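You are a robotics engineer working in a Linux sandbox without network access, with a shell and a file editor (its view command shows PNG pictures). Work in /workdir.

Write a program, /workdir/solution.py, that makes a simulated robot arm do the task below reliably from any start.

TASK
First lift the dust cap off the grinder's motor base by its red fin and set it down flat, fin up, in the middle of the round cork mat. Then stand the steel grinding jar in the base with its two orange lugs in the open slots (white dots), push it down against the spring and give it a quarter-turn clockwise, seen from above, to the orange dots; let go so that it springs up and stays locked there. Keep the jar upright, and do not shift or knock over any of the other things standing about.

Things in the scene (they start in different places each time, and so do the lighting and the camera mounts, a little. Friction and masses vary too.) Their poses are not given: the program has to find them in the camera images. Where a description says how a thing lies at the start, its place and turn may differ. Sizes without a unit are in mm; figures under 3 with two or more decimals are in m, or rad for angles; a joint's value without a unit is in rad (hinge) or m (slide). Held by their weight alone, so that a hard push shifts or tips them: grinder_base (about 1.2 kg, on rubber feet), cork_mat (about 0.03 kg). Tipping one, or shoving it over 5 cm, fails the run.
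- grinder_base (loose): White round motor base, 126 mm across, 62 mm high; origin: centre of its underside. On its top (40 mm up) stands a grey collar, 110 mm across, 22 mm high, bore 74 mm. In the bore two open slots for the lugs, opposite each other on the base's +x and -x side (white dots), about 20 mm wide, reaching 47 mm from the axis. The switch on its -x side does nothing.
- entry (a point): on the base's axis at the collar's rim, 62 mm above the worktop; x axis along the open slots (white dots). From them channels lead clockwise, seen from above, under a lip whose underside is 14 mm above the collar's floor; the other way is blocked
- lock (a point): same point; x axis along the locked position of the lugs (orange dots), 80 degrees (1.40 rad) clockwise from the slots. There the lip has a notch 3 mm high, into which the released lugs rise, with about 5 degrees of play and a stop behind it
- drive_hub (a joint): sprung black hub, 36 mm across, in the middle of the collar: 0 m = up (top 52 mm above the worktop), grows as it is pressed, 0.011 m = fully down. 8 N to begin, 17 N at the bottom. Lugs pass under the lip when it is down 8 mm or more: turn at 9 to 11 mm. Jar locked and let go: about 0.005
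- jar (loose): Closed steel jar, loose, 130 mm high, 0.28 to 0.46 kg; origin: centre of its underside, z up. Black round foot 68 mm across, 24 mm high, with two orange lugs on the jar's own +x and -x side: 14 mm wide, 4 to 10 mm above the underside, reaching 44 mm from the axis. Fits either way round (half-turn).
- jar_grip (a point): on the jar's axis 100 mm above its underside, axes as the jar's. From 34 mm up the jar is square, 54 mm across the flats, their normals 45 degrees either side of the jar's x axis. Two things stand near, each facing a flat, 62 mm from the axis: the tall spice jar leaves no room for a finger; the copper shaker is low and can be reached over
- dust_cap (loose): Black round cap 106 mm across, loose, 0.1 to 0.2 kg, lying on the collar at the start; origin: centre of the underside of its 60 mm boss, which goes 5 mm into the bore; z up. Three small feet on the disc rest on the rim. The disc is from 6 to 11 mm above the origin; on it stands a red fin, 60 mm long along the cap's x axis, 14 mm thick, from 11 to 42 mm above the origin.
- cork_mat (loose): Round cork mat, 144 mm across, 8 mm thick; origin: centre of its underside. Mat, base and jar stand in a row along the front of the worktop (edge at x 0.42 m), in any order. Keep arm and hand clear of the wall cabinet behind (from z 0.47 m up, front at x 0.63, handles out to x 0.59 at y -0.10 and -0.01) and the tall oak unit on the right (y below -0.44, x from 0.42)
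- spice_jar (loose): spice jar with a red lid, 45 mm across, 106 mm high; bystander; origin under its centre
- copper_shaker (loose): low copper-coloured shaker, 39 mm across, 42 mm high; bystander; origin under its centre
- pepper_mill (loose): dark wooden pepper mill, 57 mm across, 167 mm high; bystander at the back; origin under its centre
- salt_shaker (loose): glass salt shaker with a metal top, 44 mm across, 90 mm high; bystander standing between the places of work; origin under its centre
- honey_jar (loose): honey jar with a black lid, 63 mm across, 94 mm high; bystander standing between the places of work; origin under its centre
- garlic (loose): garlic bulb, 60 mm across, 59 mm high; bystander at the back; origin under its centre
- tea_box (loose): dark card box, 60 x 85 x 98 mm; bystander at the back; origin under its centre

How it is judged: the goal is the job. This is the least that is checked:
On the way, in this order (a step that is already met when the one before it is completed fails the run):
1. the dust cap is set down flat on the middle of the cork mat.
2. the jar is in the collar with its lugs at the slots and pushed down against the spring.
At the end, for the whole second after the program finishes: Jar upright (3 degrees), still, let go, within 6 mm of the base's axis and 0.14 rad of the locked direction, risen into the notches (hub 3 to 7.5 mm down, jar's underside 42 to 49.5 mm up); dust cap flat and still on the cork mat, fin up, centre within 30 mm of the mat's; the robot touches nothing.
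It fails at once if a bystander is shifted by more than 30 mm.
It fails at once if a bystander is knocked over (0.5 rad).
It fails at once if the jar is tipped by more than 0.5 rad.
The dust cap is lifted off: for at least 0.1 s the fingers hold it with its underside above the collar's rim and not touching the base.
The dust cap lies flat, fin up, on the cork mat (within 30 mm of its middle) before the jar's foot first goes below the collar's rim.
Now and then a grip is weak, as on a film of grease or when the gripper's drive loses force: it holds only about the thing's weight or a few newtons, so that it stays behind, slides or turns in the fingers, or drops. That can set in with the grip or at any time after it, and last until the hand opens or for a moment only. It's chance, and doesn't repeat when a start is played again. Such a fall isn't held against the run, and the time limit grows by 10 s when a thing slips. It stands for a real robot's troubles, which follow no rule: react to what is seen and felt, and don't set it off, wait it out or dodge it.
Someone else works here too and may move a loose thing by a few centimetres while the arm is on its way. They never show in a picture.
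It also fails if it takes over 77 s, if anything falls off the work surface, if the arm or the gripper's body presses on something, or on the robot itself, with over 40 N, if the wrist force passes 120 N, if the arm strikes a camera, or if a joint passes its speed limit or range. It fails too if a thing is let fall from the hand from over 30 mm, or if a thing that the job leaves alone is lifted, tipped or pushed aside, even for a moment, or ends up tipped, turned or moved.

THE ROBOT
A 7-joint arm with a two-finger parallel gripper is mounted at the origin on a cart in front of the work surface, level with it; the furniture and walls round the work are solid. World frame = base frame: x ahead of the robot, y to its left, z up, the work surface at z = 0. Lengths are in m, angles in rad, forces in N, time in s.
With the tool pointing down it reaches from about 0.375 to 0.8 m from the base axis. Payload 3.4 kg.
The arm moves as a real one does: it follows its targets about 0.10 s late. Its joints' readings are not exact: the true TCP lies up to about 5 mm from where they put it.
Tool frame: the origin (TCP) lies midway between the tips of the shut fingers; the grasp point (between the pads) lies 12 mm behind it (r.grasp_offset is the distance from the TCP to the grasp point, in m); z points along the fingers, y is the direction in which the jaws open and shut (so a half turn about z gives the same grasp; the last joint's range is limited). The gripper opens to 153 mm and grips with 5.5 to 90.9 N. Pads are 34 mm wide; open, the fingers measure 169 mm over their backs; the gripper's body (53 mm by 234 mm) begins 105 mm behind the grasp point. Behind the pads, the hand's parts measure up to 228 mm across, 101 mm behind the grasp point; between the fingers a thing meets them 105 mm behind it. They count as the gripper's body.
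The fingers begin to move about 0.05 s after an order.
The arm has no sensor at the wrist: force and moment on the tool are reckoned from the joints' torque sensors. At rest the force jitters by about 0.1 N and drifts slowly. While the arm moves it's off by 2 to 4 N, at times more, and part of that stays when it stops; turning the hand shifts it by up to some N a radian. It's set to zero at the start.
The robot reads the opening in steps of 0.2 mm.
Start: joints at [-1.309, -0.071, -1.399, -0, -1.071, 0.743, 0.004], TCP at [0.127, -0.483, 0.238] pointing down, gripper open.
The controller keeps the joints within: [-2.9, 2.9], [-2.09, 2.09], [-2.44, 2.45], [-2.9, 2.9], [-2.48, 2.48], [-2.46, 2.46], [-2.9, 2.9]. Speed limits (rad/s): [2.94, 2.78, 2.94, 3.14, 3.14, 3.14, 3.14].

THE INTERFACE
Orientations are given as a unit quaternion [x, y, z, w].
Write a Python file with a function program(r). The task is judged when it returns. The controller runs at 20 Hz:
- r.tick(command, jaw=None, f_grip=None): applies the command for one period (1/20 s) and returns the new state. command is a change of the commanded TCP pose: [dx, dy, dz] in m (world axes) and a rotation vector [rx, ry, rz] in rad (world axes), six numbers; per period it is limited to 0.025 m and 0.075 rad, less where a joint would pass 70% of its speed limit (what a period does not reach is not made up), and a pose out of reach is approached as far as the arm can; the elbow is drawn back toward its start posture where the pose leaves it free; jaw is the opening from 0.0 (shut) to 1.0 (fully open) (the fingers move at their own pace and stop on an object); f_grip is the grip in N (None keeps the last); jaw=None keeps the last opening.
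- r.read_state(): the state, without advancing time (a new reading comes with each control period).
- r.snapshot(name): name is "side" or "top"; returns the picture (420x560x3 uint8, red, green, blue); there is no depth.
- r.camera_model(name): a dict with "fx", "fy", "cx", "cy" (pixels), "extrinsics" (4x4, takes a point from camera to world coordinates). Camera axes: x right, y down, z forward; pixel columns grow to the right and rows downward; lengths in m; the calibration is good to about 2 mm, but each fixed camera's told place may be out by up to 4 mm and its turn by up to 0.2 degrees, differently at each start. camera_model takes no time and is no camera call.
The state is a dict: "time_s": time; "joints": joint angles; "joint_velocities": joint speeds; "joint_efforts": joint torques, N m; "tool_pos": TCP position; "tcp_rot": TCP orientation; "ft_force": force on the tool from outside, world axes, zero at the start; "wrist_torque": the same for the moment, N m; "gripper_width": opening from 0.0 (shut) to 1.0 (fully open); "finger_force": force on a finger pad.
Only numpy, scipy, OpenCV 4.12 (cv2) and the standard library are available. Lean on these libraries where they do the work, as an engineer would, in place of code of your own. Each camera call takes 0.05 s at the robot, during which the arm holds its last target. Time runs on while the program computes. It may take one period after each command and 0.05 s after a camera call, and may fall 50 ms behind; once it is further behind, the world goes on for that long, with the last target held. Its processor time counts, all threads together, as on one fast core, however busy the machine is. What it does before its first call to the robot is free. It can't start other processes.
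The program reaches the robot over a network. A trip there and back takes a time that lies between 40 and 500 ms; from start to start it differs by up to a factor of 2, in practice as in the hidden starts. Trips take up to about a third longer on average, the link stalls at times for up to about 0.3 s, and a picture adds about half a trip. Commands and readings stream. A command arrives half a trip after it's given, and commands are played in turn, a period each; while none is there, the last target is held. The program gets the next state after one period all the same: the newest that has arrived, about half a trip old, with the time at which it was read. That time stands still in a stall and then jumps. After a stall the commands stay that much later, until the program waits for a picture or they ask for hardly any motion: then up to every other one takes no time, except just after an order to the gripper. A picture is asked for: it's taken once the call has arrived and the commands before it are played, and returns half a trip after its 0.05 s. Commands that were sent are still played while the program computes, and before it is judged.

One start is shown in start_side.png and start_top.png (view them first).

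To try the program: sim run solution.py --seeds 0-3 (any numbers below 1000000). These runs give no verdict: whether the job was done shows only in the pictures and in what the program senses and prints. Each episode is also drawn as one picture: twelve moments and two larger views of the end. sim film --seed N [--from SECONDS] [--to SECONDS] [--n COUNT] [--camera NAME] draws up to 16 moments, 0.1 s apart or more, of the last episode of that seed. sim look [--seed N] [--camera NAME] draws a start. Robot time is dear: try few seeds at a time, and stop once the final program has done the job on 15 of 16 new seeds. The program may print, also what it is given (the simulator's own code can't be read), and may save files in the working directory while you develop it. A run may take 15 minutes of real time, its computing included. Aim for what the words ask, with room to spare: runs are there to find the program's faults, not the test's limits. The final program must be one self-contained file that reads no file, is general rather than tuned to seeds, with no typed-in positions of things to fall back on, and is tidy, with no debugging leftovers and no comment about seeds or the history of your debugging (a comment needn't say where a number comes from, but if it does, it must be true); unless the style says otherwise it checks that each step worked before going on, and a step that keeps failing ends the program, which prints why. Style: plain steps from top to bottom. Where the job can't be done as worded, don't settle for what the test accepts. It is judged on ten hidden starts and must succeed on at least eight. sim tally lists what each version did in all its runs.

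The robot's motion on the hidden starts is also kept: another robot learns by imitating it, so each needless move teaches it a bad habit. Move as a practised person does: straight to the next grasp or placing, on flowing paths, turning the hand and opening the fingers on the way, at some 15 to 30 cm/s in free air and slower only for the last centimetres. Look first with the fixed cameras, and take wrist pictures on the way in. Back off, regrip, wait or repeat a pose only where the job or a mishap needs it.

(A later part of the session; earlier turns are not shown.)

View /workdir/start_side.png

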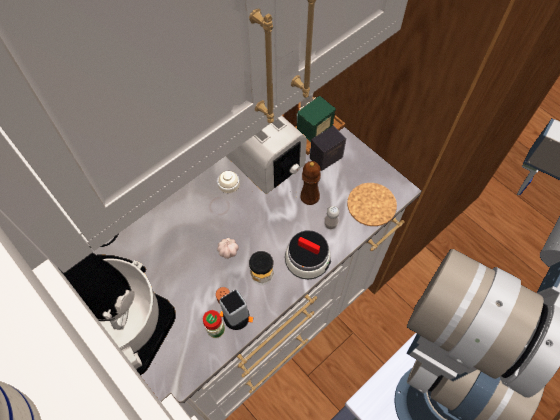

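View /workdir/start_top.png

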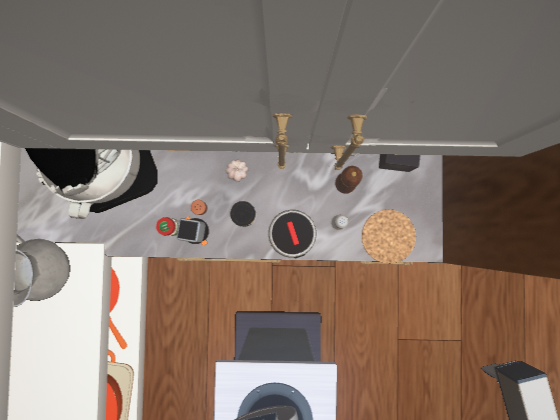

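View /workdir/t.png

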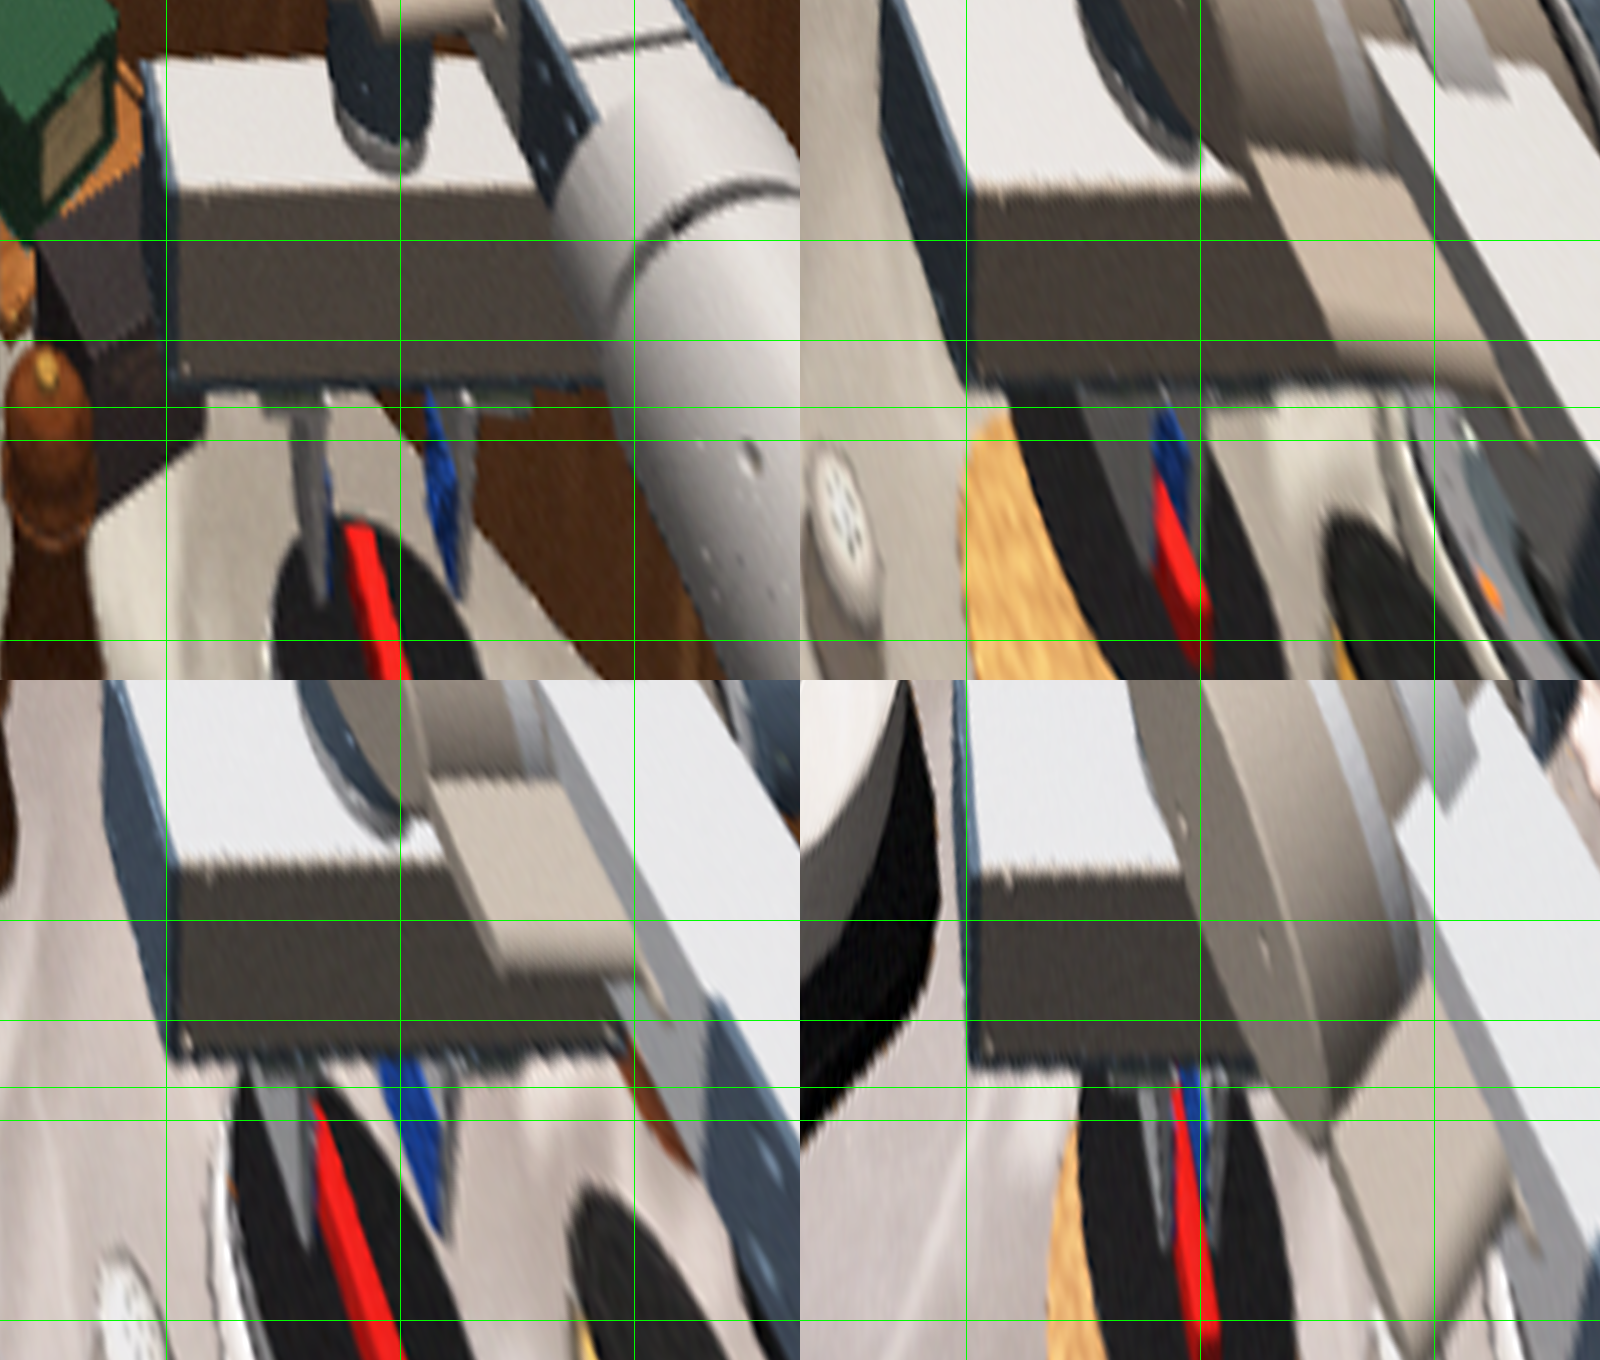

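```bash
cd /workdir; cat > solution.py <<'E'
"""Set the grinder's dust cap on the cork mat, then lock the jar into the base.

A pose is [x, y, z, yaw, lean_x, lean_y]: the lean is the tilt of the up axis towards x and y.
The hand's pose is that of its grasp point, and its yaw is the direction in which the jaws move.
A grip is the hand's pose in the frame of the thing held.
Things are found by fitting their known outlines to the pictures. The gripper's body is fitted in
the same pictures, so that the errors of camera and arm largely cancel.
"""
import itertools

import cv2
import numpy as np
from scipy.signal import convolve

cv2.setNumThreads(1)

PI = np.pi
RIM_Z, HUB_Z, LOCKED_Z, BOTTOM_Z = 0.062, 0.052, 0.047, 0.041
CAP_ON_BASE_Z, MAT_TOP_Z = 0.057, 0.008
FIN_HEIGHT, FIN_WIDTH, FIN_GRIP_Z, FIN_OPENING = 0.042, 0.014, 0.031, 0.045
JAR_HEIGHT, JAR_WIDTH, JAR_GRIP_Z, JAR_OPENING = 0.130, 0.054, 0.100, 0.080
LOCK_TURN = 1.40
MAX_SEATED_LEAN = 0.035                     # with more tilt the lugs could bind under the lip

FULL_OPENING = 0.153
BODY_BOTTOM, BODY_TOP = 0.1125, 0.2125      # side faces of the gripper's body, from the grasp point
WRIST_HEIGHT = 0.35
WRIST_RANGE = 2.65
CABINET_X, HANDLES_X, HANDLES_Y, OAK_X, OAK_Y = 0.63, 0.59, (-0.10, -0.01), 0.42, -0.44
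MARGIN = 0.010

EMPTY_TRAVEL_Z = 0.165                      # of the grasp point
JAR_TRAVEL_Z, JAR_HOVER_Z = 0.140, 0.115    # of the jar's underside
PERIOD, SPEED, TURN_SPEED = 0.05, 0.27, 1.3
GOOD_FIT = 0.27
TRIES = 4

GRID = 0.004
WORKTOP = np.mgrid[0.425:0.72:GRID, -0.42:0.42:GRID, 0:1][..., 0].transpose(1, 2, 0)


class Mishap(Exception):
    """A step went wrong and may be tried again."""


class GiveUp(Exception):
    """The job cannot go on."""


# ---------------------------------------------------------------- geometry

def wrap(angle, period=PI):
    return (angle + period / 2) % period - period / 2


def unit(angle):
    return np.array([np.cos(angle), np.sin(angle)]).T


def turned(xy, angle):
    return np.asarray(xy) @ np.array([unit(angle), unit(angle + PI / 2)])


def at_height(xy, z):
    return np.column_stack([xy, np.zeros(len(xy)) + z])


def apart(a, b):
    return np.hypot(a[0] - b[0], a[1] - b[1])


def pose_at(xy, z, yaw=0.0, lean=(0.0, 0.0)):
    return np.array([xy[0], xy[1], z, yaw, *lean])


def raised_to(pose, z):
    return pose_at(pose, z, pose[3], pose[4:])


def axes_of(pose):
    return cv2.Rodrigues(np.array([-pose[5], pose[4], 0.0]))[0] @ cv2.Rodrigues(np.array([0, 0, pose[3]]))[0]


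def placed(points, pose):
    return points @ axes_of(pose).T + pose[:3]


def hand_on(thing, grip):
    return np.r_[placed(grip[:3], thing), thing[3] + grip[3], thing[4:] + turned(grip[4:], thing[3])]


def thing_in(hand, grip):
    yaw = hand[3] - grip[3]
    thing = pose_at(hand, hand[2], yaw, hand[4:] - turned(grip[4:], yaw))
    return np.r_[placed(-grip[:3], thing), thing[3:]]


def grip_between(thing, hand):
    """The grip on a standing thing once the jaws have centred it between them."""
    yaw = hand[3] - thing[3]
    along_pads, in_thing = unit(hand[3] + PI / 2), unit(yaw + PI / 2)
    return pose_at((hand - thing)[:2] @ along_pads * in_thing, hand[2] - thing[2], yaw,
                   hand[4:] @ along_pads * in_thing)


def circle(radius, count):
    """Points of a circle and their outward normals."""
    normals = unit(np.arange(count) * 2 * PI / count)
    return radius * normals, normals


def rectangle(length, width, yaw=0.0, spacing=0.005):
    """Points of a rectangle's sides and their outward normals."""
    points, normals = [], []
    for side, (across, along) in enumerate([(length, width), (width, length)] * 2):
        steps = np.linspace(-along / 2, along / 2, round(along / spacing) + 1)[1:-1]
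        points += list(turned([[across / 2, step] for step in steps], yaw + side * PI / 2))
        normals += [unit(yaw + side * PI / 2)] * len(steps)
    return np.array(points), np.array(normals)


def block(length, width, low, high):
    return np.array(list(itertools.product((-length / 2, length / 2), (-width / 2, width / 2), (low, high))))


def drum(radius, low, high):
    return np.vstack([at_height(circle(radius, 16)[0], z) for z in (low, high)])


def rod(start, end, radius):
    ring = circle(radius, 16)[0] @ np.linalg.svd([end - start])[2][1:]
    return np.vstack([start + ring, end + ring])


# ---------------------------------------------------------------- the room that things take up

def arm_solids(hand):
    """Convex pieces for the wrist motor, wrist, knuckle and forearm."""
    up = axes_of(hand)[:, 2]
    wrist = hand[:3] + WRIST_HEIGHT * up
    above = wrist + 0.12 * up
    out = np.r_[above[:2] / np.linalg.norm(above[:2]), 0]
    left = np.cross(up, out)
    knuckle = above - 0.08 * out
    return [rod(wrist + 0.02 * left, wrist - 0.128 * left, 0.035),
            rod(hand[:3] + BODY_TOP * up, wrist, 0.030),
            rod(knuckle + 0.085 * left, knuckle - 0.07 * left, 0.06),
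            rod(knuckle, knuckle - 0.44 * out - [0, 0, 0.04], 0.055)]


def gripper_solids(hand, opening):
    finger, side = block(0.014, 0.036, -0.012, BODY_BOTTOM), np.array([opening / 2 + 0.005, 0, 0])
    return [placed(solid, hand) for solid in (block(0.238, 0.057, 0.105, BODY_TOP), finger + side, finger - side)]


def cap_solids(cap):
    return [placed(drum(0.058, 0.0, 0.011), cap)]


def jar_solids(jar):
    return [placed(drum(0.038, 0.0, JAR_HEIGHT), jar), placed(block(0.098, 0.024, 0.004, 0.010), jar)]


def overreach(hand):
    """Outer points of hand and wrist, and the xy shift each needs to stay clear of the furniture."""
    points = np.vstack([arm_solids(hand)[0], placed(block(0.234, 0.053, 0.101, BODY_TOP), hand)])
    x, y = points[:, :2].T
    beside_handles = abs(y - np.clip(y, *HANDLES_Y))
    x_max = np.interp(beside_handles, [0.03, 0.08], [HANDLES_X, CABINET_X]) - MARGIN
    y_min = OAK_Y + MARGIN - np.maximum(OAK_X - 0.04 - x, 0)
    return points, np.column_stack([np.minimum(x_max - x, 0), np.maximum(y_min - y, 0)])


def largest(shifts):
    return np.array([shifts[:, 0].min(), shifts[:, 1].max()])


def leaned(thing, grip):
    """The thing's pose, tilted just enough for the hand that holds it to clear the furniture."""
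    thing = pose_at(thing, thing[2], thing[3])
    for _ in range(3):
        points, shifts = overreach(hand_on(thing, grip))
        if not shifts.any():
            break
        thing[4:] += largest(shifts / (points[:, 2:] - thing[2]))
    return thing


def lean_needed(thing, grip):
    return np.linalg.norm(leaned(thing, grip)[4:])


def hand_for(thing, grip):
    return hand_on(leaned(thing, grip), grip)


def pitched_grip(height, yaw, poses, reluctance):
    """A grip, pitched about the jaws' axis if that keeps the thing more upright at these poses."""
    best, least = None, np.inf
    for pitch in sorted(np.linspace(-0.28, 0.28, 15), key=abs):
        if reluctance * abs(pitch) >= least:
            break
        grip = pose_at((0, 0), height, yaw, pitch * unit(yaw + PI / 2))
        cost = max(lean_needed(pose, grip) for pose in poses) + reluctance * abs(pitch)
        if cost < least:
            best, least = grip, cost
    return best


def half_turns(thing, grip_yaw, then_clockwise=0.0):
    """The poses, half a turn apart, at which the last joint can hold the thing."""
    neutral = np.arctan2(thing[1], thing[0]) + PI / 2 - grip_yaw
    yaws = neutral + wrap(thing[3] - neutral) + PI * np.arange(-1, 2)
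    return [pose_at(thing, thing[2], yaw) for yaw in yaws
            if then_clockwise - WRIST_RANGE < yaw - neutral < WRIST_RANGE]


def nearest_half_turn(thing, grip_yaw, hand_yaw, then_clockwise=0.0):
    return min(half_turns(thing, grip_yaw, then_clockwise), key=lambda pose: abs(pose[3] + grip_yaw - hand_yaw))


# ---------------------------------------------------------------- what things look like
# A model is a table of probes in the thing's frame: two points, a colour channel that is stronger
# at the first than at the second, and a weight. `sight` is the line of sight's run per unit rise.

DARK, LIGHT, RED, YELLOW = range(4)


def edge(points, normals, z, channel, weight=1.0):
    return np.hstack([at_height(points - 0.002 * normals, z), at_height(points + 0.002 * normals, z),
                      np.tile([channel, weight], (len(points), 1))])


def silhouette(points, normals, low, high, sight, channel):
    return edge(points, normals, np.where(normals @ sight > 0, low, high), channel)


def mat_model(sight):
    return silhouette(*circle(0.072, 90), 0.0, MAT_TOP_Z, sight, YELLOW)


def cap_model(sight):
    return np.vstack([silhouette(*circle(0.053, 56), 0.006, 0.011, sight, DARK),
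                      silhouette(*rectangle(0.060, FIN_WIDTH, spacing=0.004), 0.011, FIN_HEIGHT, sight, RED)])


def jar_model(sight):
    """The dark lid, the near side of the foot and what the jar does not hide of its lugs."""
    foot, outward = circle(0.034, 72)
    parts = [edge(*rectangle(0.045, 0.045, PI / 4), JAR_HEIGHT, DARK),
             edge(foot, outward, 0.0, DARK)[(outward @ sight > 0) & (abs(outward[:, 0]) < 0.95)]]
    lug, normals = rectangle(0.011, 0.014, spacing=0.0025)
    for points in (lug + [0.0385, 0], lug - [0.0385, 0]):
        rays = turned(points + np.linspace(0.02, 0.12, 11)[:, None, None] * sight, PI / 4)
        past_body = abs(rays).max(2).min(0) > JAR_WIDTH / 2 + 0.002
        past_foot = np.linalg.norm(points + 0.014 * sight, axis=1) > 0.035
        parts.append(silhouette(points, normals, 0.004, 0.010, sight, YELLOW)[past_body & past_foot])
    return np.vstack(parts)


def lid_model(sight):
    return edge(*rectangle(0.045, 0.045, PI / 4, 0.0025), JAR_HEIGHT, DARK)


def base_model(sight):
    """The hub, the near sides of bore and collar, and the white and orange dots."""
    ring, outward = circle(1.0, 60)
    facing = outward @ sight
    dot, around = circle(0.003, 8)
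    parts = [silhouette(*circle(0.018, 16), BOTTOM_Z, HUB_Z, sight, DARK),
             edge(0.037 * ring, outward, RIM_Z, DARK)[(facing > -0.03) & (abs(outward[:, 0]) < 0.93)],
             edge(0.055 * ring, outward, RIM_Z, LIGHT)[facing > 0.2],
             edge(0.055 * ring, outward, 0.040, DARK)[facing > 0.2]]
    for side in (0.051, -0.051):
        parts += [edge(dot + [side, 0], around, RIM_Z, LIGHT),
                  edge(dot + side * unit(-LOCK_TURN), around, RIM_Z, YELLOW, 2.0)]
    return np.vstack(parts)


def hand_model(sight):
    """The white top and the near lower edges of the gripper's body."""
    points, normals = rectangle(0.236, 0.054)
    return np.vstack([edge(*rectangle(0.226, 0.054), BODY_TOP, LIGHT),
                      edge(points, normals, BODY_BOTTOM, DARK)[normals @ sight > 0.1]])


# ---------------------------------------------------------------- seeing

def sample(image, pixels, mode=cv2.INTER_LINEAR):
    return cv2.remap(image, pixels.astype(np.float32, copy=False), None, mode)


def steps_within(limit, step):
    return step * np.arange(-np.ceil(limit / step), np.ceil(limit / step) + 1)


class Camera:
    """A fixed camera. Its place is corrected as the work goes on, to agree with the arm."""

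    def __init__(self, r, name):
        self.r, self.name = r, name
        model = r.camera_model(name)
        extrinsics = np.array(model["extrinsics"], float)
        self.axes, self.place = extrinsics[:3, :3], extrinsics[:3, 3]
        self.focal = np.array([model["fx"], model["fy"]])
        self.centre = np.array([model["cx"], model["cy"]])
        self.worktop_colour = self.channels = self.brown = None

    def shoot(self):
        rgb = self.r.snapshot(self.name)
        if self.worktop_colour is None:
            self.worktop_colour = np.float32(np.median(sample(rgb, self.project(WORKTOP)), axis=(0, 1)))
        red, green, blue = cv2.split(rgb / self.worktop_colour)
        light = 0.7 * (red + green + blue)
        self.channels = np.stack([-light, light, np.clip(3 * (red - 2 * green), 0, 1.5),
                                  np.clip(2 * (np.minimum(red, 1.5 * green) - blue), 0, 2)])
        self.brown = (red > 1.4 * green) & (green > 1.3 * blue) & (red > 0.15) & (red < 0.9)

    def project(self, points):
        local = (points - self.place) @ self.axes
        return local[..., :2] / local[..., 2:] * self.focal + self.centre

    def on_plane(self, pixels, z):
        rays = at_height((pixels - self.centre) / self.focal, 1.0) @ self.axes.T
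        return self.place[:2] + rays[:, :2] / rays[:, 2:] * (z - self.place[2])

    def sight(self, pose):
        return (self.place[:2] - pose[:2]) / (self.place[2] - pose[2])

    def densest(self, image, z, size):
        """The place over the worktop, at height z, where a patch of the image is strongest."""
        plan = sample(np.float32(image), self.project(WORKTOP + [0, 0, z]))
        plan = cv2.GaussianBlur(plan, None, size / 4 / GRID, borderType=cv2.BORDER_CONSTANT)
        return WORKTOP.reshape(-1, 3)[plan.argmax(), :2]

    def red_patches(self, z):
        """Centres of the red patches over the worktop, at height z, narrowest first."""
        count, labels, stats, centres = cv2.connectedComponentsWithStats(np.uint8(self.channels[RED] > 0.6))
        x, y = self.on_plane(centres, z).T
        wanted = (stats[:, cv2.CC_STAT_AREA] > 50) & (x > 0.42) & (x < 0.72) & (abs(y) < 0.44)
        patches = [np.float32(self.on_plane(np.argwhere(labels == i)[:, ::-1], z))
                   for i in range(1, count) if wanted[i]]
        return [np.array(box[0]) for box in sorted(map(cv2.minAreaRect, patches), key=lambda box: min(box[1]))]

    def clear_of(self, solids):
        """A picture that is 0 where the solids block the view and 1 elsewhere."""
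        clear = np.ones(self.channels.shape[1:], np.uint8)
        for solid in solids:
            cv2.fillConvexPoly(clear, cv2.convexHull(np.int32(self.project(solid).round())), 0)
        return clear

    def match(self, model, pose, shifts, clear):
        """For each xy shift of the pose: the quality of the match and the model's share in view."""
        towards = (self.place - pose[:3]) @ axes_of(pose)
        probes = model(towards[:2] / towards[2])
        channel, weight = np.float32(probes[:, 6:].T)
        ends = placed(np.vstack([probes[:, :3], probes[:, 3:6]]), pose)
        at_pose = self.project(ends).ravel()
        slopes = [(self.project(ends + 0.01 * axis).ravel() - at_pose) / 0.01 for axis in np.eye(3)[:2]]
        pixels = cv2.gemm(np.float32(at_height(shifts, 1.0)), np.float32([*slopes, at_pose]), 1, None, 0)
        pixels = pixels.reshape(len(shifts), -1, 2)
        seen = weight * np.multiply(*np.hsplit(sample(clear, pixels, cv2.INTER_NEAREST), 2))
        pixels[..., 1] += np.tile(channel, 2) * clear.shape[0]
        inner, outer = np.hsplit(sample(self.channels.reshape(-1, clear.shape[1]), pixels), 2)
        return (np.tanh(inner - outer) * seen).sum(1) / (seen.sum(1) + 20), seen.sum(1) / weight.sum()

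    def share_in_view(self, model, pose, solids):
        return self.match(model, pose, np.zeros((1, 2)), self.clear_of(solids))[1][0]

    def fit(self, model, guess, reach, turn=0.0, solids=()):
        """The best pose within `reach` and `turn` of the guess, and its quality from 0 to 1."""
        clear = self.clear_of(solids)
        pose = guess
        for step, yaw_step in ((0.0025, 0.08), (0.0008, 0.025), (0.00025, 0.01)):
            shifts = np.stack(np.meshgrid(*[steps_within(reach, step)] * 2), -1).reshape(-1, 2)
            trials = []
            for yaw in steps_within(turn, yaw_step):
                quality, _ = self.match(model, pose + pose_at((0, 0), 0, yaw), shifts, clear)
                trials.append((pose + pose_at(shifts[quality.argmax()], 0, yaw), quality.max() - 0.03 * abs(yaw)))
            pose, quality = max(trials, key=lambda trial: trial[1])
            reach, turn = 1.2 * step, min(turn, 0.6 * yaw_step)
        return pose, quality


# ---------------------------------------------------------------- moving

class Arm:
    def __init__(self, r):
        self.r = r
        self.state = r.read_state()
        self.pose = self.measured()
        self.jaw = self.force = None
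        self.held_width = None

    def measured(self):
        axes = Rotation.from_quat(self.state["tcp_rot"]).as_matrix()
        return np.r_[self.state["tool_pos"] - self.r.grasp_offset * axes[:, 2],
                     np.arctan2(axes[1, 1], axes[0, 1]), -axes[:2, 2]]

    def opening(self):
        return self.state["gripper_width"] * FULL_OPENING

    def step(self, pose):
        """Command a pose for one period, watching that what is held stays held."""
        before, after = axes_of(self.pose), axes_of(pose)
        shift = pose[:3] - self.pose[:3] - self.r.grasp_offset * (after - before)[:, 2]
        turn = Rotation.from_matrix(after @ before.T).as_rotvec()
        self.state = self.r.tick([*shift, *turn], self.jaw, self.force)
        self.pose = np.array(pose)
        self.jaw = self.force = None
        if self.held_width and self.opening() < self.held_width - 0.005:
            self.held_width = None
            raise Mishap("it slipped out of the fingers")

    def glide(self, *waypoints, speed=SPEED):
        """Poses, a period apart, through the waypoints, with rounded corners and gentle ends."""
        corners = np.array([self.pose, *waypoints])
        legs = np.diff(corners, axis=0)
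        durations = np.max([np.linalg.norm(legs[:, :3], axis=1) / speed, abs(legs[:, 3]) / TURN_SPEED,
                            np.linalg.norm(legs[:, 4:], axis=1) / 0.4], axis=0)
        times = np.r_[0, np.cumsum(durations + 1e-6)]
        ticks = np.linspace(0, times[-1], int(times[-1] / PERIOD) + 2)
        steps = np.diff([np.interp(ticks, times, column) for column in corners.T]).T
        window = np.hanning(np.clip(len(ticks) + 4, 6, 12))[1:-1, None]
        return self.pose + np.cumsum(convolve(steps, window / window.sum(), method="direct"), axis=0)

    def move(self, *waypoints):
        for pose in self.glide(*waypoints):
            self.step(pose)

    def lower(self, *waypoints):
        """Move down through free air; draw back if something is in the way."""
        start, unloaded = self.pose, self.state["ft_force"][2]
        for pose in self.glide(*waypoints, speed=0.18):
            self.step(pose)
            if self.state["ft_force"][2] - unloaded > 15:
                self.step(raised_to(self.pose, min(self.measured()[2], self.pose[2] + 0.015)))
                self.move(raised_to(self.pose, start[2]))
                raise Mishap("something was in the way")

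    def settle(self):
        for _ in range(16):
            self.step(self.pose)
            if (np.linalg.norm((self.measured() - self.pose)[:3]) < 0.002
                    and abs(self.state["joint_velocities"]).max() < 0.04):
                break

    def press(self, force, lowest):
        """Sink until pushed back with this force or down to `lowest`; returns (height, force) rows.

        The target stays close to the measured height, which bounds the force however late readings are.
        """
        unloaded, felt = self.state["ft_force"].copy(), []
        for _ in range(120):
            height, load = self.measured()[2], self.state["ft_force"] - unloaded
            felt.append((height, load[2]))
            if load[2] > force or height < lowest:
                break
            z = max(self.pose[2] - 0.0013, height - 0.0047)
            self.step(raised_to(self.pose, z) + pose_at(give_way(load), 0))
        return np.array(felt)

    def open_to(self, opening):
        self.jaw, self.held_width = opening / FULL_OPENING, None

    def release(self, opening):
        self.open_to(opening)
        for _ in range(30):
            self.step(self.pose)
            if self.opening() > opening - 0.012:
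                return
        raise GiveUp("the fingers do not open")

    def grasp(self, width, force):
        self.jaw, self.force = 0.0, force
        for _ in range(24):
            self.step(self.pose)
            if self.state["finger_force"] > 0.7 * force and abs(self.opening() - width) < 0.003:
                self.held_width = width
                return
        raise Mishap(f"no firm grip: {self.state['finger_force']:.0f} N at {1000 * self.opening():.0f} mm")


def give_way(load):
    """The sideways step that eases a force too large to be the sensors' error."""
    return np.clip(4e-5 * (load[:2] - np.clip(load[:2], -5, 5)), -0.0004, 0.0004)


# ---------------------------------------------------------------- the job

class Job:
    def __init__(self, r):
        self.arm = Arm(r)
        self.top, self.side = Camera(r, "top"), Camera(r, "side")
        self.cap = self.mat = self.jar = self.base = self.spice = self.mill = None
        self.grip = None

    # -- looking

    def shoot(self):
        self.top.shoot()
        self.side.shoot()

    def in_the_way(self, hand):
        return (arm_solids(hand) + gripper_solids(hand, self.arm.opening())
                + [drum(0.023, 0.0, 0.106) + [*self.spice, 0]])

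    def survey(self):
        """Find everything, and shift the two cameras to agree with each other."""
        self.shoot()
        reds = self.top.red_patches(0.1)
        if len(reds) < 2:
            raise Mishap("cannot see both the red fin and the spice jar")
        self.spice = reds[-1]
        self.mill = self.top.densest(self.top.brown, 0.085, 0.06)
        cork = self.top.densest(self.top.channels[YELLOW], MAT_TOP_Z, 0.144)
        from_top, from_side = [], []
        for name, model, guess, reach, turn in (("cap", cap_model, pose_at(reds[0], CAP_ON_BASE_Z), 0.008, PI / 2),
                                                ("mat", mat_model, pose_at(cork, 0), 0.025, 0),
                                                ("jar", jar_model, pose_at(self.spice, 0), 0.068, PI / 2)):
            above, quality = self.top.fit(model, guess, reach, turn)
            aslant, side_quality = self.side.fit(model, above, 0.018, min(turn, 0.05))
            if min(quality, side_quality) < GOOD_FIT:
                raise Mishap(f"cannot see the {name}")
            from_top.append(above)
            from_side.append(aslant)
        self.cap, self.mat, self.jar = np.add(from_top, from_side) / 2
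        self.base = pose_at(self.cap, 0)
        half_gap = np.subtract(from_side, from_top).mean(0)[:2] / 2
        self.top.place[:2] += half_gap
        self.side.place[:2] -= half_gap
        self.spice = self.spice + half_gap

    def look(self):
        """Take a side picture with the hand at rest, and align the cameras with the hand in it."""
        self.arm.settle()
        self.side.shoot()
        self.arm.state = self.arm.r.read_state()
        hand = np.r_[self.arm.measured()[:3], self.arm.pose[3:]]
        seen, quality = self.side.fit(hand_model, hand, 0.012, solids=arm_solids(hand))
        if quality > GOOD_FIT:
            self.shift_cameras((hand - seen)[:2])
        return hand

    def shift_cameras(self, shift):
        self.top.place[:2] += shift
        self.side.place[:2] += shift

    def find(self, name, model, guess, turn=0.5, solids=(), cameras=None):
        """A thing's pose in the latest pictures, allowing for its having been moved a little."""
        solids = self.in_the_way(self.arm.pose) + list(solids)
        fits = [camera.fit(model, guess, 0.05, turn, solids) for camera in cameras or [self.side]]
        pose, quality = max(fits, key=lambda fit: fit[1])
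        if quality < GOOD_FIT:
            raise Mishap(f"cannot see the {name}")
        return pose

    def step_aside(self):
        """Clear both cameras' view and take pictures."""
        aside = pose_at(0.44 * unit(-0.85), 0.24, PI / 2 - 0.85)
        self.travel(aside, aside[2])
        self.arm.settle()
        self.shoot()

    def search(self, name, model, guesses):
        """Find a lost thing near one of the guesses; its height comes from the two lines of sight."""
        above, quality = max((self.top.fit(model, guess, 0.05, PI / 2) for guess in guesses), key=lambda fit: fit[1])
        ray = pose_at(self.top.sight(above), 1.0)
        aslant, side_quality = max((self.side.fit(model, above + (z - above[2]) * ray, 0.005)
                                    for z in np.arange(0, 0.11, 0.015)), key=lambda fit: fit[1])
        if min(quality, side_quality) < GOOD_FIT:
            raise GiveUp(f"the {name} is not standing upright anywhere in view")
        above = above + (aslant[2] - above[2]) * ray
        parallax = self.top.sight(above) - self.side.sight(aslant)
        rise = (aslant - above)[:2] @ parallax / (parallax @ parallax)
        return above + max(rise, -above[2]) * ray

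    # -- getting about

    def travel(self, goal, height):
        """Rise to `height`, cross to the goal clear of furniture and pepper mill, and sink to it."""
        start = raised_to(self.arm.pose, max(height, self.arm.pose[2]))
        if apart(start, goal) < 0.02:
            start[2] = max(goal[2], self.arm.pose[2])
        crossing = np.linspace(start, raised_to(goal, max(height, goal[2])), int(apart(start, goal) / 0.04) + 2)[1:-1]
        for pose in crossing:
            pose[0] = min(pose[0], self.mill[0] - 0.105 + 5 * (pose[1] - self.mill[1]) ** 2)
            pose[:2] += 1.3 * largest(overreach(pose)[1])
        self.arm.move(start, *crossing, goal)

    def viewpoint(self, hover, share_in_view):
        """The pose nearest `hover`, preferably on the way there, that leaves the side camera a view."""
        back = np.sign(self.arm.pose - hover + 1e-9)
        options = sorted(itertools.product((0, 0.03, 0.06, 0.09), (0, 0.3, 0.6, 0.9, -0.3, -0.6, -0.9)),
                         key=lambda option: 12 * option[0] + abs(option[1]) - 0.3 * option[1])
        best, most = hover, -1
        for short, unturned in options:
            hand = hover + pose_at((0, back[1] * short), min(short / 2, 0.02), back[3] * unturned)
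            hand[:2] += largest(overreach(hand)[1])
            if abs(hand[3] - np.arctan2(hand[1], hand[0]) - PI / 2) > WRIST_RANGE:
                continue
            share = share_in_view(hand, self.in_the_way(hand))
            if share > 0.42:
                return hand
            if share > most:
                best, most = hand, share
        return best

    def hover_over(self, model, thing, grip):
        """Bring the empty hand over a thing and take a picture."""
        hover = raised_to(hand_for(thing, grip), max(EMPTY_TRAVEL_Z, thing[2] + grip[2] + 0.065))
        self.travel(self.viewpoint(hover, lambda hand, solids: self.side.share_in_view(model, thing, solids)), hover[2])
        self.look()

    def come_down(self, goal, lined_up_z):
        """Line up over the goal while sinking to `lined_up_z`, and go on straight down."""
        above = raised_to(goal, min(lined_up_z, self.arm.pose[2]))
        halfway = (self.arm.pose + above) / 2
        halfway[:2] += largest(overreach(halfway)[1])
        self.arm.lower(halfway, above, goal)

    def take(self, thing, grip, width, force):
        hand = hand_for(thing, grip)
        self.come_down(hand, hand[2] + 0.06)
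        self.arm.grasp(width, force)
        self.grip = grip_between(thing, hand)

    # -- the cap

    def pick_cap(self):
        arm = self.arm
        swing = np.arctan2(self.cap[1], self.cap[0]) - np.arctan2(arm.pose[1], arm.pose[0])
        self.cap = nearest_half_turn(self.cap, PI / 2, arm.pose[3] + swing)
        arm.open_to(FIN_OPENING)
        self.hover_over(cap_model, self.cap, pitched_grip(FIN_GRIP_Z, PI / 2, [self.cap], 0.3))
        self.cap = self.find("cap", cap_model, self.cap)
        if apart(self.cap, self.base) < 0.06 and self.cap[2] > BOTTOM_Z:
            self.base[:2] = self.cap[:2]
        self.take(self.cap, pitched_grip(FIN_GRIP_Z, PI / 2, [self.cap], 0.3), FIN_WIDTH, 40)

    def cap_on_mat(self):
        """The cap's pose on the mat that takes little turning and keeps the hand off the pepper mill."""
        def cost(cap):
            hand = hand_for(cap, self.grip)
            to_mill = abs(turned(self.mill - placed(np.array([0, 0, BODY_BOTTOM]), hand)[:2], -hand[3]))
            mill_gap = np.linalg.norm(np.maximum(to_mill - [0.117, 0.027], 0))
            turning = abs(hand[3] - self.arm.pose[3])
            return turning + 8 * np.linalg.norm(thing_in(hand, self.grip)[4:]) + 200 * max(0.055 - mill_gap, 0)

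        now = self.arm.pose[3] - self.grip[3]
        return min((nearest_half_turn(pose_at(self.mat, MAT_TOP_Z, now + turn), self.grip[3], self.arm.pose[3])
                    for turn in steps_within(1.5, 0.25)), key=cost)

    def place_cap(self):
        arm = self.arm
        over_jar = (self.jar[1] - self.cap[1]) * (self.jar[1] - self.mat[1]) < 0.01
        height = self.grip[2] + (0.16 if over_jar else 0.125)
        self.travel(raised_to(hand_for(self.cap_on_mat(), self.grip), self.grip[2] + 0.125), height)
        hand = self.look()
        self.mat = self.find("mat", mat_model, self.mat, 0, cap_solids(thing_in(hand, self.grip)))
        self.cap = self.cap_on_mat()
        down = hand_for(self.cap, self.grip)
        self.come_down(raised_to(down, down[2] + 0.008), down[2] + 0.10)
        felt = arm.press(6, down[2] - 0.008)
        if felt[-1, 1] <= 6:
            raise Mishap("the cap did not meet the mat")
        arm.step(raised_to(arm.pose, felt[-1, 0] - 0.0005))
        arm.release(FIN_OPENING)
        self.shoot()
        self.cap = self.find("cap", cap_model, self.cap, 0.1)
        if apart(self.cap, self.mat) > 0.015:
            raise Mishap("the cap is not in the middle of the mat")

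    def move_cap(self):
        if not self.arm.held_width:
            self.pick_cap()
        self.place_cap()

    def recover_cap(self):
        if self.arm.held_width:
            return
        self.arm.release(FIN_OPENING)
        self.step_aside()
        fins = [xy for xy in self.top.red_patches(0.07) if apart(xy, self.spice) > 0.025]
        self.cap = self.search("cap", cap_model, [pose_at(xy, 0.03) for xy in fins] or [self.cap])
        self.mat = self.find("mat", mat_model, self.mat, 0, cameras=[self.top, self.side])

    # -- the jar

    def free_flats(self):
        """The jaws' direction, in the jar's frame, that keeps the fingers away from the spice jar."""
        return min((PI / 4, -PI / 4), key=lambda yaw: abs(unit(self.jar[3] + yaw) @ (self.spice - self.jar[:2])))

    def seat(self, grip_yaw, hand_yaw):
        """The jar's pose when pushed down with its lugs in the slots."""
        return nearest_half_turn(raised_to(self.base, BOTTOM_Z), grip_yaw, hand_yaw, LOCK_TURN)

    def jar_grip(self):
        """Choose which way round to take the jar, and a grip that suits both its place and the base."""
        flats = self.free_flats()
        self.jar = min(half_turns(self.jar, flats), key=lambda jar: (
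            1.2 * abs(jar[3] + flats - self.arm.pose[3]) + abs(self.seat(flats, jar[3] + flats)[3] - jar[3])))
        seat = self.seat(flats, self.jar[3] + flats)
        grip = pitched_grip(JAR_GRIP_Z, flats, [self.jar, *turn_from(seat, LOCK_TURN)], 0.1)
        if room_to_turn(seat, grip, LOCK_TURN) < LOCK_TURN:
            grip = pitched_grip(JAR_GRIP_Z, flats, [self.jar, seat], 0.1)
        return grip

    def pick_jar(self):
        self.arm.open_to(JAR_OPENING)
        grip = self.jar_grip()
        self.hover_over(jar_model, self.jar, grip)
        self.jar = unless_unmoved(self.jar, self.find("jar", jar_model, self.jar))
        grip = self.jar_grip()
        self.take(self.jar, grip, JAR_WIDTH, 70)

    def line_up_jar(self):
        """Bring the jar over the base and measure both in one picture."""
        def share_in_view(hand, solids):
            jar = thing_in(hand, self.grip)
            return min(self.side.share_in_view(jar_model, jar, solids),
                       self.side.share_in_view(base_model, self.base, solids + jar_solids(jar)))

        hover = hand_for(raised_to(self.seat(self.grip[3], self.arm.pose[3]), JAR_HOVER_Z), self.grip)
        self.travel(self.viewpoint(hover, share_in_view), JAR_TRAVEL_Z + self.grip[2])
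        hand = self.look()
        expected = thing_in(hand, self.grip)
        seen, quality = self.side.fit(jar_model, expected, 0.025, solids=self.in_the_way(hand))
        if quality < GOOD_FIT:
            seen = expected
        error, sight = (seen - expected)[:2], self.side.sight(expected)
        if error @ sight / np.linalg.norm(sight) > 0.004:      # the jar has slid down in the fingers
            slid = error @ sight / (sight @ sight)
            self.grip[2] += slid
            error = error - slid * sight
        across_pads = error @ unit(hand[3]) * unit(hand[3])    # the jaws centre the jar, so this is the camera's
        self.shift_cameras(-across_pads)
        self.grip[:2] -= turned(error - across_pads, -expected[3])
        in_front = jar_solids(thing_in(hand, self.grip))
        self.base = unless_unmoved(self.base, self.find("base", base_model, self.base, solids=in_front))

    def push_down(self):
        """Push the jar to the bottom of the spring's travel."""
        arm = self.arm
        self.unloaded = arm.state
        felt = arm.press(23, BOTTOM_Z + self.grip[2] - 0.010)
        height, force = felt[-1]
        self.jar = thing_in(arm.pose, self.grip)
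        if force <= 23:
            arm.release(JAR_OPENING)
            raise Mishap("the fingers slid down the jar")
        on_spring = felt[(felt[:, 0] > height + 0.002) & (felt[:, 0] < height + 0.007), 1]
        if not (np.median(on_spring) > 6 if len(on_spring) else height - self.grip[2] < LOCKED_Z):
            moment = arm.state["wrist_torque"] - self.unloaded["wrist_torque"]
            self.aim += 0.002 * unit(np.arctan2(-moment[0], moment[1]))
            self.grip[2] = max(self.grip[2], height - RIM_Z)
            arm.step(raised_to(arm.pose, height))
            raise Mishap("the jar came down on the collar's rim")
        arm.step(raised_to(arm.pose, height - 0.002))
        self.grip[2] = arm.pose[2] - BOTTOM_Z

    def insert_jar(self):
        self.line_up_jar()
        entry = raised_to(self.seat(self.grip[3], self.arm.pose[3]), RIM_Z + 0.005) + pose_at(self.aim, 0)
        hand = hand_for(entry, self.grip)
        self.come_down(hand, hand[2] + (0.02 if apart(hand, self.arm.pose) < 0.02 else 0.05))
        self.arm.settle()
        self.push_down()

    def turn_left(self, jar):
        """How much further clockwise the jar has to go."""
        return wrap(jar[3] - self.base[3] + LOCK_TURN / 2) + LOCK_TURN / 2

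    def regrip_seated_jar(self):
        """Take the jar, standing in the collar, by the flats that leave most room to turn it."""
        angle = self.turn_left(self.jar)
        options = []
        for flats in (PI / 4, -PI / 4):
            jar = nearest_half_turn(self.jar, flats, self.arm.pose[3], angle)
            for part in (1, 0.5):
                grip = pitched_grip(JAR_GRIP_Z, flats, turn_from(jar, part * angle), 0.1)
                merit = room_to_turn(jar, grip, angle) - 0.05 * abs(jar[3] + flats - self.arm.pose[3])
                options.append((merit, jar, grip))
        _, self.jar, grip = max(options, key=lambda option: option[0])
        self.take(self.jar, grip, JAR_WIDTH, 70)
        self.push_down()

    def turn_and_let_go(self):
        """Turn the pushed-down jar about its axis, as far towards the lock as there is room."""
        arm = self.arm
        start = thing_in(arm.pose, self.grip)
        angle = room_to_turn(start, self.grip, self.turn_left(start) + 0.01)
        eased, slack = np.zeros(6), 0
        for phase in np.linspace(0, PI, int(abs(angle) / 0.04) + 6)[1:]:
            self.jar = start + eased - pose_at((0, 0), 0, angle * (1 - np.cos(phase)) / 2)
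            arm.step(hand_for(self.jar, self.grip))
            load = arm.state["ft_force"] - self.unloaded["ft_force"]
            eased += pose_at(give_way(load), 1e-5 * (load[2] - np.clip(load[2], 17, 24)))
            slack = slack + 1 if load[2] < 7 or arm.opening() > JAR_WIDTH + 0.004 else 0
            if slack > 3 or arm.state["wrist_torque"][2] - self.unloaded["wrist_torque"][2] > 0.9:
                break
        arm.settle()
        arm.release(JAR_OPENING)

    def inspect_seated_jar(self):
        """Lift the hand off the jar and read the jar's turn from its lid."""
        self.jar = pose_at(self.jar, LOCKED_Z, self.jar[3])
        self.hover_over(lid_model, self.jar, self.grip)
        self.jar = self.find("jar in the base", lid_model, self.jar, 0.7)

    def fit_jar(self):
        if self.arm.held_width:
            self.insert_jar()
        elif apart(self.jar, self.base) < 0.02:
            self.regrip_seated_jar()
        else:
            self.pick_jar()
            self.insert_jar()
        self.turn_and_let_go()
        self.inspect_seated_jar()
        if apart(self.jar, self.base) > 0.02:
            raise GiveUp("the jar is not where the base was")
        if self.turn_left(self.jar) > 0.07:
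            raise Unfinished(f"the jar is {np.degrees(self.turn_left(self.jar)):.0f} degrees short of the lock")

    def recover_jar(self):
        if self.arm.held_width:
            return
        self.arm.release(JAR_OPENING)
        if apart(self.jar, self.base) < 0.02:
            self.inspect_seated_jar()
            return
        way = np.linspace(self.jar, self.arm.pose, int(apart(self.jar, self.arm.pose) / 0.08) + 2)
        self.step_aside()
        self.jar = self.search("jar", jar_model, [pose_at(xy, 0) for xy in way])

    def find_slots(self):
        self.base = self.find("open base", base_model, self.base, PI / 2, cameras=[self.top, self.side])


class Unfinished(Mishap):
    """A step got part of the way and can simply be continued."""


def unless_unmoved(before, now):
    """A thing's new pose; if it has not moved, its yaw stays as an earlier, fuller view gave it."""
    unmoved = apart(before, now) < 0.010 and abs(now[3] - before[3]) < 0.1
    return pose_at(now, now[2], before[3]) if unmoved else now


def turn_from(jar, angle, count=4):
    return [pose_at(jar, jar[2], jar[3] - turn) for turn in np.linspace(0, angle, count)]


def room_to_turn(jar, grip, angle):
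    """How much of a clockwise turn the furniture allows with the jar near enough upright."""
    fits = [lean_needed(pose, grip) < MAX_SEATED_LEAN for pose in turn_from(jar, angle, 11)]
    return angle if all(fits) else angle * max(fits.index(False) - 1, 0) / 10


def attempt(name, step, recover=None):
    """Do a step, recovering and trying again when it goes wrong."""
    upset = False
    for _ in range(TRIES):
        try:
            if upset and recover:
                recover()
            step()
            return
        except Mishap as mishap:
            print(f"{name}: {mishap}")
            upset = not isinstance(mishap, Unfinished)
    raise GiveUp(f"{name} failed {TRIES} times")


def program(r):
    job = Job(r)
    try:
        attempt("finding the things", job.survey)
        attempt("moving the cap", job.move_cap, job.recover_cap)
        attempt("finding the slots", job.find_slots, job.step_aside)
        attempt("fitting the jar", job.fit_jar, job.recover_jar)
        print("done: the cap is on the mat and the jar is locked")
    except GiveUp as reason:
        print(f"stopped: {reason}")
E
sed -i 's/^from scipy.signal import convolve/&\nfrom scipy.spatial.transform import Rotation/; s/^        self.grip = None/        self.grip = self.unloaded = None\n        self.aim = np.zeros(2)/' solution.py
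cat > dbg_tail.py <<'E'

import pickle as _pk
_prog=program
def program(r):
    np.set_printoptions(precision=3,suppress=True,linewidth=200)
    log=[];pics=[];fits=[];J={}
    class W:
        grasp_offset=r.grasp_offset
        def read_state(s):return r.read_state()
        def camera_model(s,n):return r.camera_model(n)
        def snapshot(s,n):
            im=r.snapshot(n);pics.append((r.read_state()['time_s'],n,im));return im
        def tick(s,c,j=None,f=None):
            st=r.tick(c,j,f);log.append((J['j'].arm.pose.copy(),st,J.get('ph')));return st
    T=lambda:'%.2f'%r.read_state()['time_s']
    of=Camera.fit
    def fit(s,m,g,reach,turn=0.0,solids=()):
        p,q=of(s,m,g,reach,turn,solids)
        if J.get('ph')!='survey':print('   ',T(),s.name,m.__name__[:-6],p[:4],'d',((p-g)[:4]*[1e3,1e3,0,57.3]).round(1)[[0,1,3]],'q%.2f v%.2f'%(q,s.share_in_view(m,p,solids)))
        fits.append((max(i for i,x in enumerate(pics) if x[1]==s.name),s.place.copy(),m.__name__,g,reach,turn,solids,p,q));return p,q
    Camera.fit=fit
    def wrapm(n):
        f=getattr(Job,n)
        def g(s,*a):
            J['j']=s;J['ph']=n;k=len(log);t=T()
            try:return f(s,*a)
            finally:
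                F=np.array([np.r_[l[1]['ft_force'],l[1]['wrist_torque'][2]] for l in log[max(k-1,0):]] or [[0]*4]);F=F-F[0]
                if n!='survey':print(t,T(),n,s.arm.pose,*(('F',F.min(0).round(1),F.max(0).round(1)) if n in('push_down','turn_and_let_go') else ()))
        setattr(Job,n,g)
    for n in('survey','pick_cap','place_cap','pick_jar','line_up_jar','push_down','turn_and_let_go','inspect_seated_jar'):wrapm(n)
    try:_prog(W())
    finally:
        j=J['j'];M={n:r.camera_model(n) for n in('top','side')};k=int(M['top']['extrinsics'][0][3]*1e7)
        print('left %.1f deg, off %.1f mm'%(np.degrees(j.turn_left(j.jar)),1e3*apart(j.jar,j.base)));print('KEY',k)
        _pk.dump((M,log,pics,fits),open('data/k_%d.pkl'%k,'wb'))
E
cat > go.sh <<'E'
cat solution.py dbg_tail.py $2 > dbg.py
sim run dbg.py --seeds $1 | awk '/^seed/{s=$2+0} /KEY/{system("mv data/k_"$2".pkl data/r"s".pkl");next} {print}' | tee last.txt
E
bash go.sh 1-2
```

```text
seed 1: ran (40.13 s, 1.36 s of it while the program computed)
  peaks (forces smoothed over 0.04 s; joint_speed as a share of its limit): {'wrist_N': 28.33, 'joint_speed': 0.4}
  printed:
        2.92 side hand [ 0.509 -0.31   0.166  0.928] d [-0.2 -3.1  0. ] q0.45 v0.65
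        2.98 side cap [ 0.51  -0.305  0.057 -0.668] d [ 0.2  2.8 -1.4] q0.58 v0.93
    0.59 4.18 pick_cap [ 0.51  -0.305  0.088  0.903  0.     0.008]
        6.20 side hand [ 0.492 -0.041  0.157  0.903] d [1.  1.3 0. ] q0.54 v0.69
        6.20 side mat [ 0.491 -0.041  0.     0.   ] d [-0.2  0.8  0. ] q0.51 v0.68
        8.44 side cap [ 0.492 -0.04   0.008 -0.683] d [ 0.7  1.1 -0.9] q0.63 v0.69
    4.18 8.44 place_cap [ 0.491 -0.041  0.04   0.903 -0.004  0.003]
        8.58 top base [ 0.509 -0.306  0.    -0.145] d [-0.8 -0.6 -8.3] q0.57 v1.00
        8.72 side base [ 0.469 -0.353  0.     0.94 ] d [-40.9 -48.2  53.9] q0.15 v0.12
        11.11 side hand [0.512 0.253 0.166 0.673] d [1.4 2.8 0. ] q0.50 v0.62
        11.11 side jar [ 0.509  0.25   0.    -0.113] d [-1.9 -1.   0. ] q0.61 v0.62
    8.72 12.33 pick_jar [ 0.509  0.25   0.1    0.673 -0.025  0.031]
        15.80 side hand [ 0.505 -0.31   0.216  0.64 ] d [-4.  -4.5  0. ] q0.42 v0.67
        15.80 side jar [ 0.508 -0.304  0.116 -0.145] d [-0.3  1.5  0. ] q0.54 v0.77
        15.90 side base [ 0.511 -0.304  0.    -0.135] d [1.7 1.  0.6] q0.57 v0.80
    12.33 15.90 line_up_jar [ 0.509 -0.306  0.215  0.64  -0.024  0.032]
    16.70 18.60 push_down [ 0.511 -0.306  0.14   0.64  -0.024  0.032] F [-3.9 -0.2 -2.5 -0.3] [ 3.   3.7 30.6  0. ]
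    18.60 20.04 turn_and_let_go [ 0.509 -0.306  0.14   0.499 -0.043  0.035] F [ -0.1  -4.1 -27.7  -0.1] [5.7 0.4 0.2 0.2]
        21.07 side hand [ 0.509 -0.306  0.21   0.499] d [ 1.4 -0.8  0. ] q0.44 v0.71
        21.12 side lid [ 0.51  -0.303  0.047 -0.246] d [-0.2  1.   2.3] q0.47 v1.00
    20.04 21.12 inspect_seated_jar [ 0.509 -0.306  0.211  0.499 -0.043  0.035]
    fitting the jar: the jar is 74 degrees short of the lock
    23.57 24.17 push_down [ 0.51  -0.303  0.145  2.11   0.     0.003] F [-3.8 -2.9  0.  -0.1] [ 2.1  0.  24.8  0.1]
    fitting the jar: the jar came down on the collar's rim
        25.24 side hand [ 0.51  -0.304  0.214  2.211] d [ 0.8 -0.8  0. ] q0.57 v0.48
        25.24 side jar [ 0.508 -0.306  0.114  2.997] d [-1.7 -1.9  0. ] q0.47 v0.62
        25.32 side base [ 0.526 -0.338  0.    -0.055] d [ 15.2 -33.3   5.2] q0.62 v0.46
    24.17 25.32 line_up_jar [ 0.511 -0.304  0.215  2.211  0.001  0.006]
    26.38 28.18 push_down [ 0.526 -0.328  0.144  2.301 -0.037  0.074] F [-1.5 -4.  -1.1 -0.1] [ 4.1  2.  29.9  0.1]
    28.18 29.48 turn_and_let_go [ 0.526 -0.328  0.145  2.301 -0.037  0.074] F [ -1.6  -0.7 -14.3  -0.2] [3.6 4.5 4.8 0.2]
        30.96 side hand [ 0.51  -0.328  0.216  2.601] d [0.  0.6 0. ] q0.46 v0.77
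        31.00 side lid [ 0.528 -0.336  0.047  3.062] d [ 0.   1.  -1.4] q0.36 v0.63
    29.48 31.00 inspect_seated_jar [ 0.51  -0.328  0.215  2.601 -0.037  0.074]
    fitting the jar: the jar is 79 degrees short of the lock
    32.51 38.74 push_down [ 0.526 -0.328  0.142  2.276 -0.019  0.077] F [ -2.5  -2.8 -11.3  -0.3] [3.2 0.  8.  0.1]
    fitting the jar: the fingers slid down the jar
    stopped: fitting the jar failed 4 times
    left 78.8 deg, off 2.6 mm
seed 2: ran (40.87 s, 1.22 s of it while the program computed)
  peaks (forces smoothed over 0.04 s; joint_speed as a share of its limit): {'wrist_N': 38.93, 'joint_speed': 0.48}; upsets: ['cork_mat was moved 19 mm at 6.1 s']
  printed:
        3.62 side hand [ 0.509 -0.029  0.166  1.516] d [ 5.2 -0.5  0. ] q0.51 v0.62
        3.69 side cap [ 0.5   -0.027  0.057 -0.065] d [-4.5  0.3 -0.6] q0.60 v0.79
    0.70 4.93 pick_cap [ 0.5   -0.027  0.088  1.506  0.     0.   ]
        7.00 side hand [0.497 0.222 0.157 1.506] d [0.8 1.  0. ] q0.50 v0.51
        7.00 side mat [0.507 0.212 0.    0.   ] d [ 11.4 -10.3   0. ] q0.50 v0.63
        9.29 side cap [ 0.507  0.214  0.008 -0.065] d [-0.2  2.3  0. ] q0.60 v0.53
    4.93 9.29 place_cap [0.507 0.212 0.039 1.506 0.    0.   ]
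        9.42 top base [ 0.499 -0.028  0.    -0.71 ] d [ -1.1  -0.8 -40.7] q0.49 v1.00
        9.56 side base [ 0.461 -0.075  0.    -0.01 ] d [-38.7 -47.5  -0.6] q0.21 v0.12
        12.99 side hand [ 0.494 -0.296  0.167  3.402] d [-2.6 -1.3  0. ] q0.40 v0.71
        13.03 side jar [ 0.493 -0.294  0.     2.592] d [-3.5  1.  -1.4] q0.63 v0.73
    9.56 14.19 pick_jar [ 0.493 -0.294  0.1    3.402  0.     0.   ]
        16.46 side hand [ 0.485 -0.028  0.215  3.217] d [4. 1. 0.] q0.47 v0.77
        16.46 side jar [ 0.499 -0.028  0.117  2.432] d [0.  1.7 0. ] q0.57 v0.68
        16.52 side base [ 0.497 -0.028  0.    -0.7  ] d [-1.7  0.5  0.6] q0.58 v0.83
    14.19 16.52 line_up_jar [ 0.48  -0.028  0.213  3.217 -0.186  0.   ]
    17.53 19.48 push_down [ 0.479 -0.029  0.142  3.217 -0.178  0.   ] F [-10.5  -2.4  -0.9  -0.1] [ 0.7  1.3 39.7  0.2]
    19.48 20.77 turn_and_let_go [ 0.479 -0.029  0.143  3.217 -0.174  0.   ] F [ -0.8  -1.2 -37.6  -0. ] [11.8  0.2  0.   0.1]
        21.89 side hand [ 0.476 -0.03   0.212  3.217] d [-1.7 -0.5  0. ] q0.51 v0.76
        21.95 side lid [ 0.498 -0.028  0.047  2.432] d [1. 0. 0.] q0.68 v1.00
    20.77 21.95 inspect_seated_jar [ 0.479 -0.029  0.213  3.217 -0.174  0.   ]
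    fitting the jar: the jar is 80 degrees short of the lock
    24.34 26.09 push_down [ 0.498 -0.028  0.135  1.646 -0.279 -0.021] F [-3.8 -0.3 -0.4 -0.1] [ 0.8  1.8 24.7  0.2]
    26.09 28.58 turn_and_let_go [ 0.498 -0.028  0.135  0.659 -0.171  0.221] F [ -2.1  -8.9 -21.9  -0.4] [3.7 0.  2.3 0.2]
        29.68 side hand [ 0.495 -0.028  0.205  0.659] d [-1.   0.5  0. ] q0.55 v0.33
        29.73 side lid [ 0.497 -0.025  0.047  1.335] d [-0.9  3.5 -6.3] q0.31 v0.34
    28.58 29.73 inspect_seated_jar [ 0.498 -0.028  0.206  0.659 -0.171  0.221]
    fitting the jar: the jar is 17 degrees short of the lock
    32.22 32.97 push_down [ 0.496 -0.025  0.145  2.12  -0.002 -0.   ] F [-1.7 -2.6 -0.4 -0. ] [ 0.3  0.4 28.2  0.1]
    fitting the jar: the jar came down on the collar's rim
        34.88 side hand [ 0.483 -0.029  0.215  3.217] d [ 3.8 -0.8  0. ] q0.46 v0.75
        34.88 side jar [ 0.499 -0.031  0.116  2.432] d [ 1.9 -2.7  0. ] q0.37 v0.67
        34.96 side base [ 0.517 -0.051  0.    -0.68 ] d [ 19.4 -23.6   1.7] q0.32 v0.42
    32.97 34.96 line_up_jar [ 0.479 -0.028  0.213  3.217 -0.178 -0.001]
    36.06 37.16 push_down [ 0.49  -0.047  0.151  3.247 -0.282 -0.001] F [-1.4 -1.8  0.  -0.2] [ 5.4  1.6 27.3  0.1]
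    37.16 38.45 turn_and_let_go [ 0.49  -0.047  0.151  3.247 -0.282 -0.001] F [ -0.2  -1.7 -12.1  -0.1] [1.2 1.2 2.6 0.2]
        39.50 side hand [ 0.482 -0.048  0.221  3.247] d [-6.  -0.6  0. ] q0.58 v0.73
        39.54 side lid [ 0.501 -0.047  0.047  2.472] d [-19.8   3.1   0.6] q0.67 v1.00
    38.45 39.54 inspect_seated_jar [ 0.49  -0.047  0.222  3.247 -0.282 -0.001]
    fitting the jar: the jar is 81 degrees short of the lock
    stopped: fitting the jar failed 4 times
    left 80.8 deg, off 16.2 mm
seed 1 drawn, picture: /workdir/pics/film_21_1.png
seed 2 drawn, picture: /workdir/pics/film_21_2.png
2 run
```

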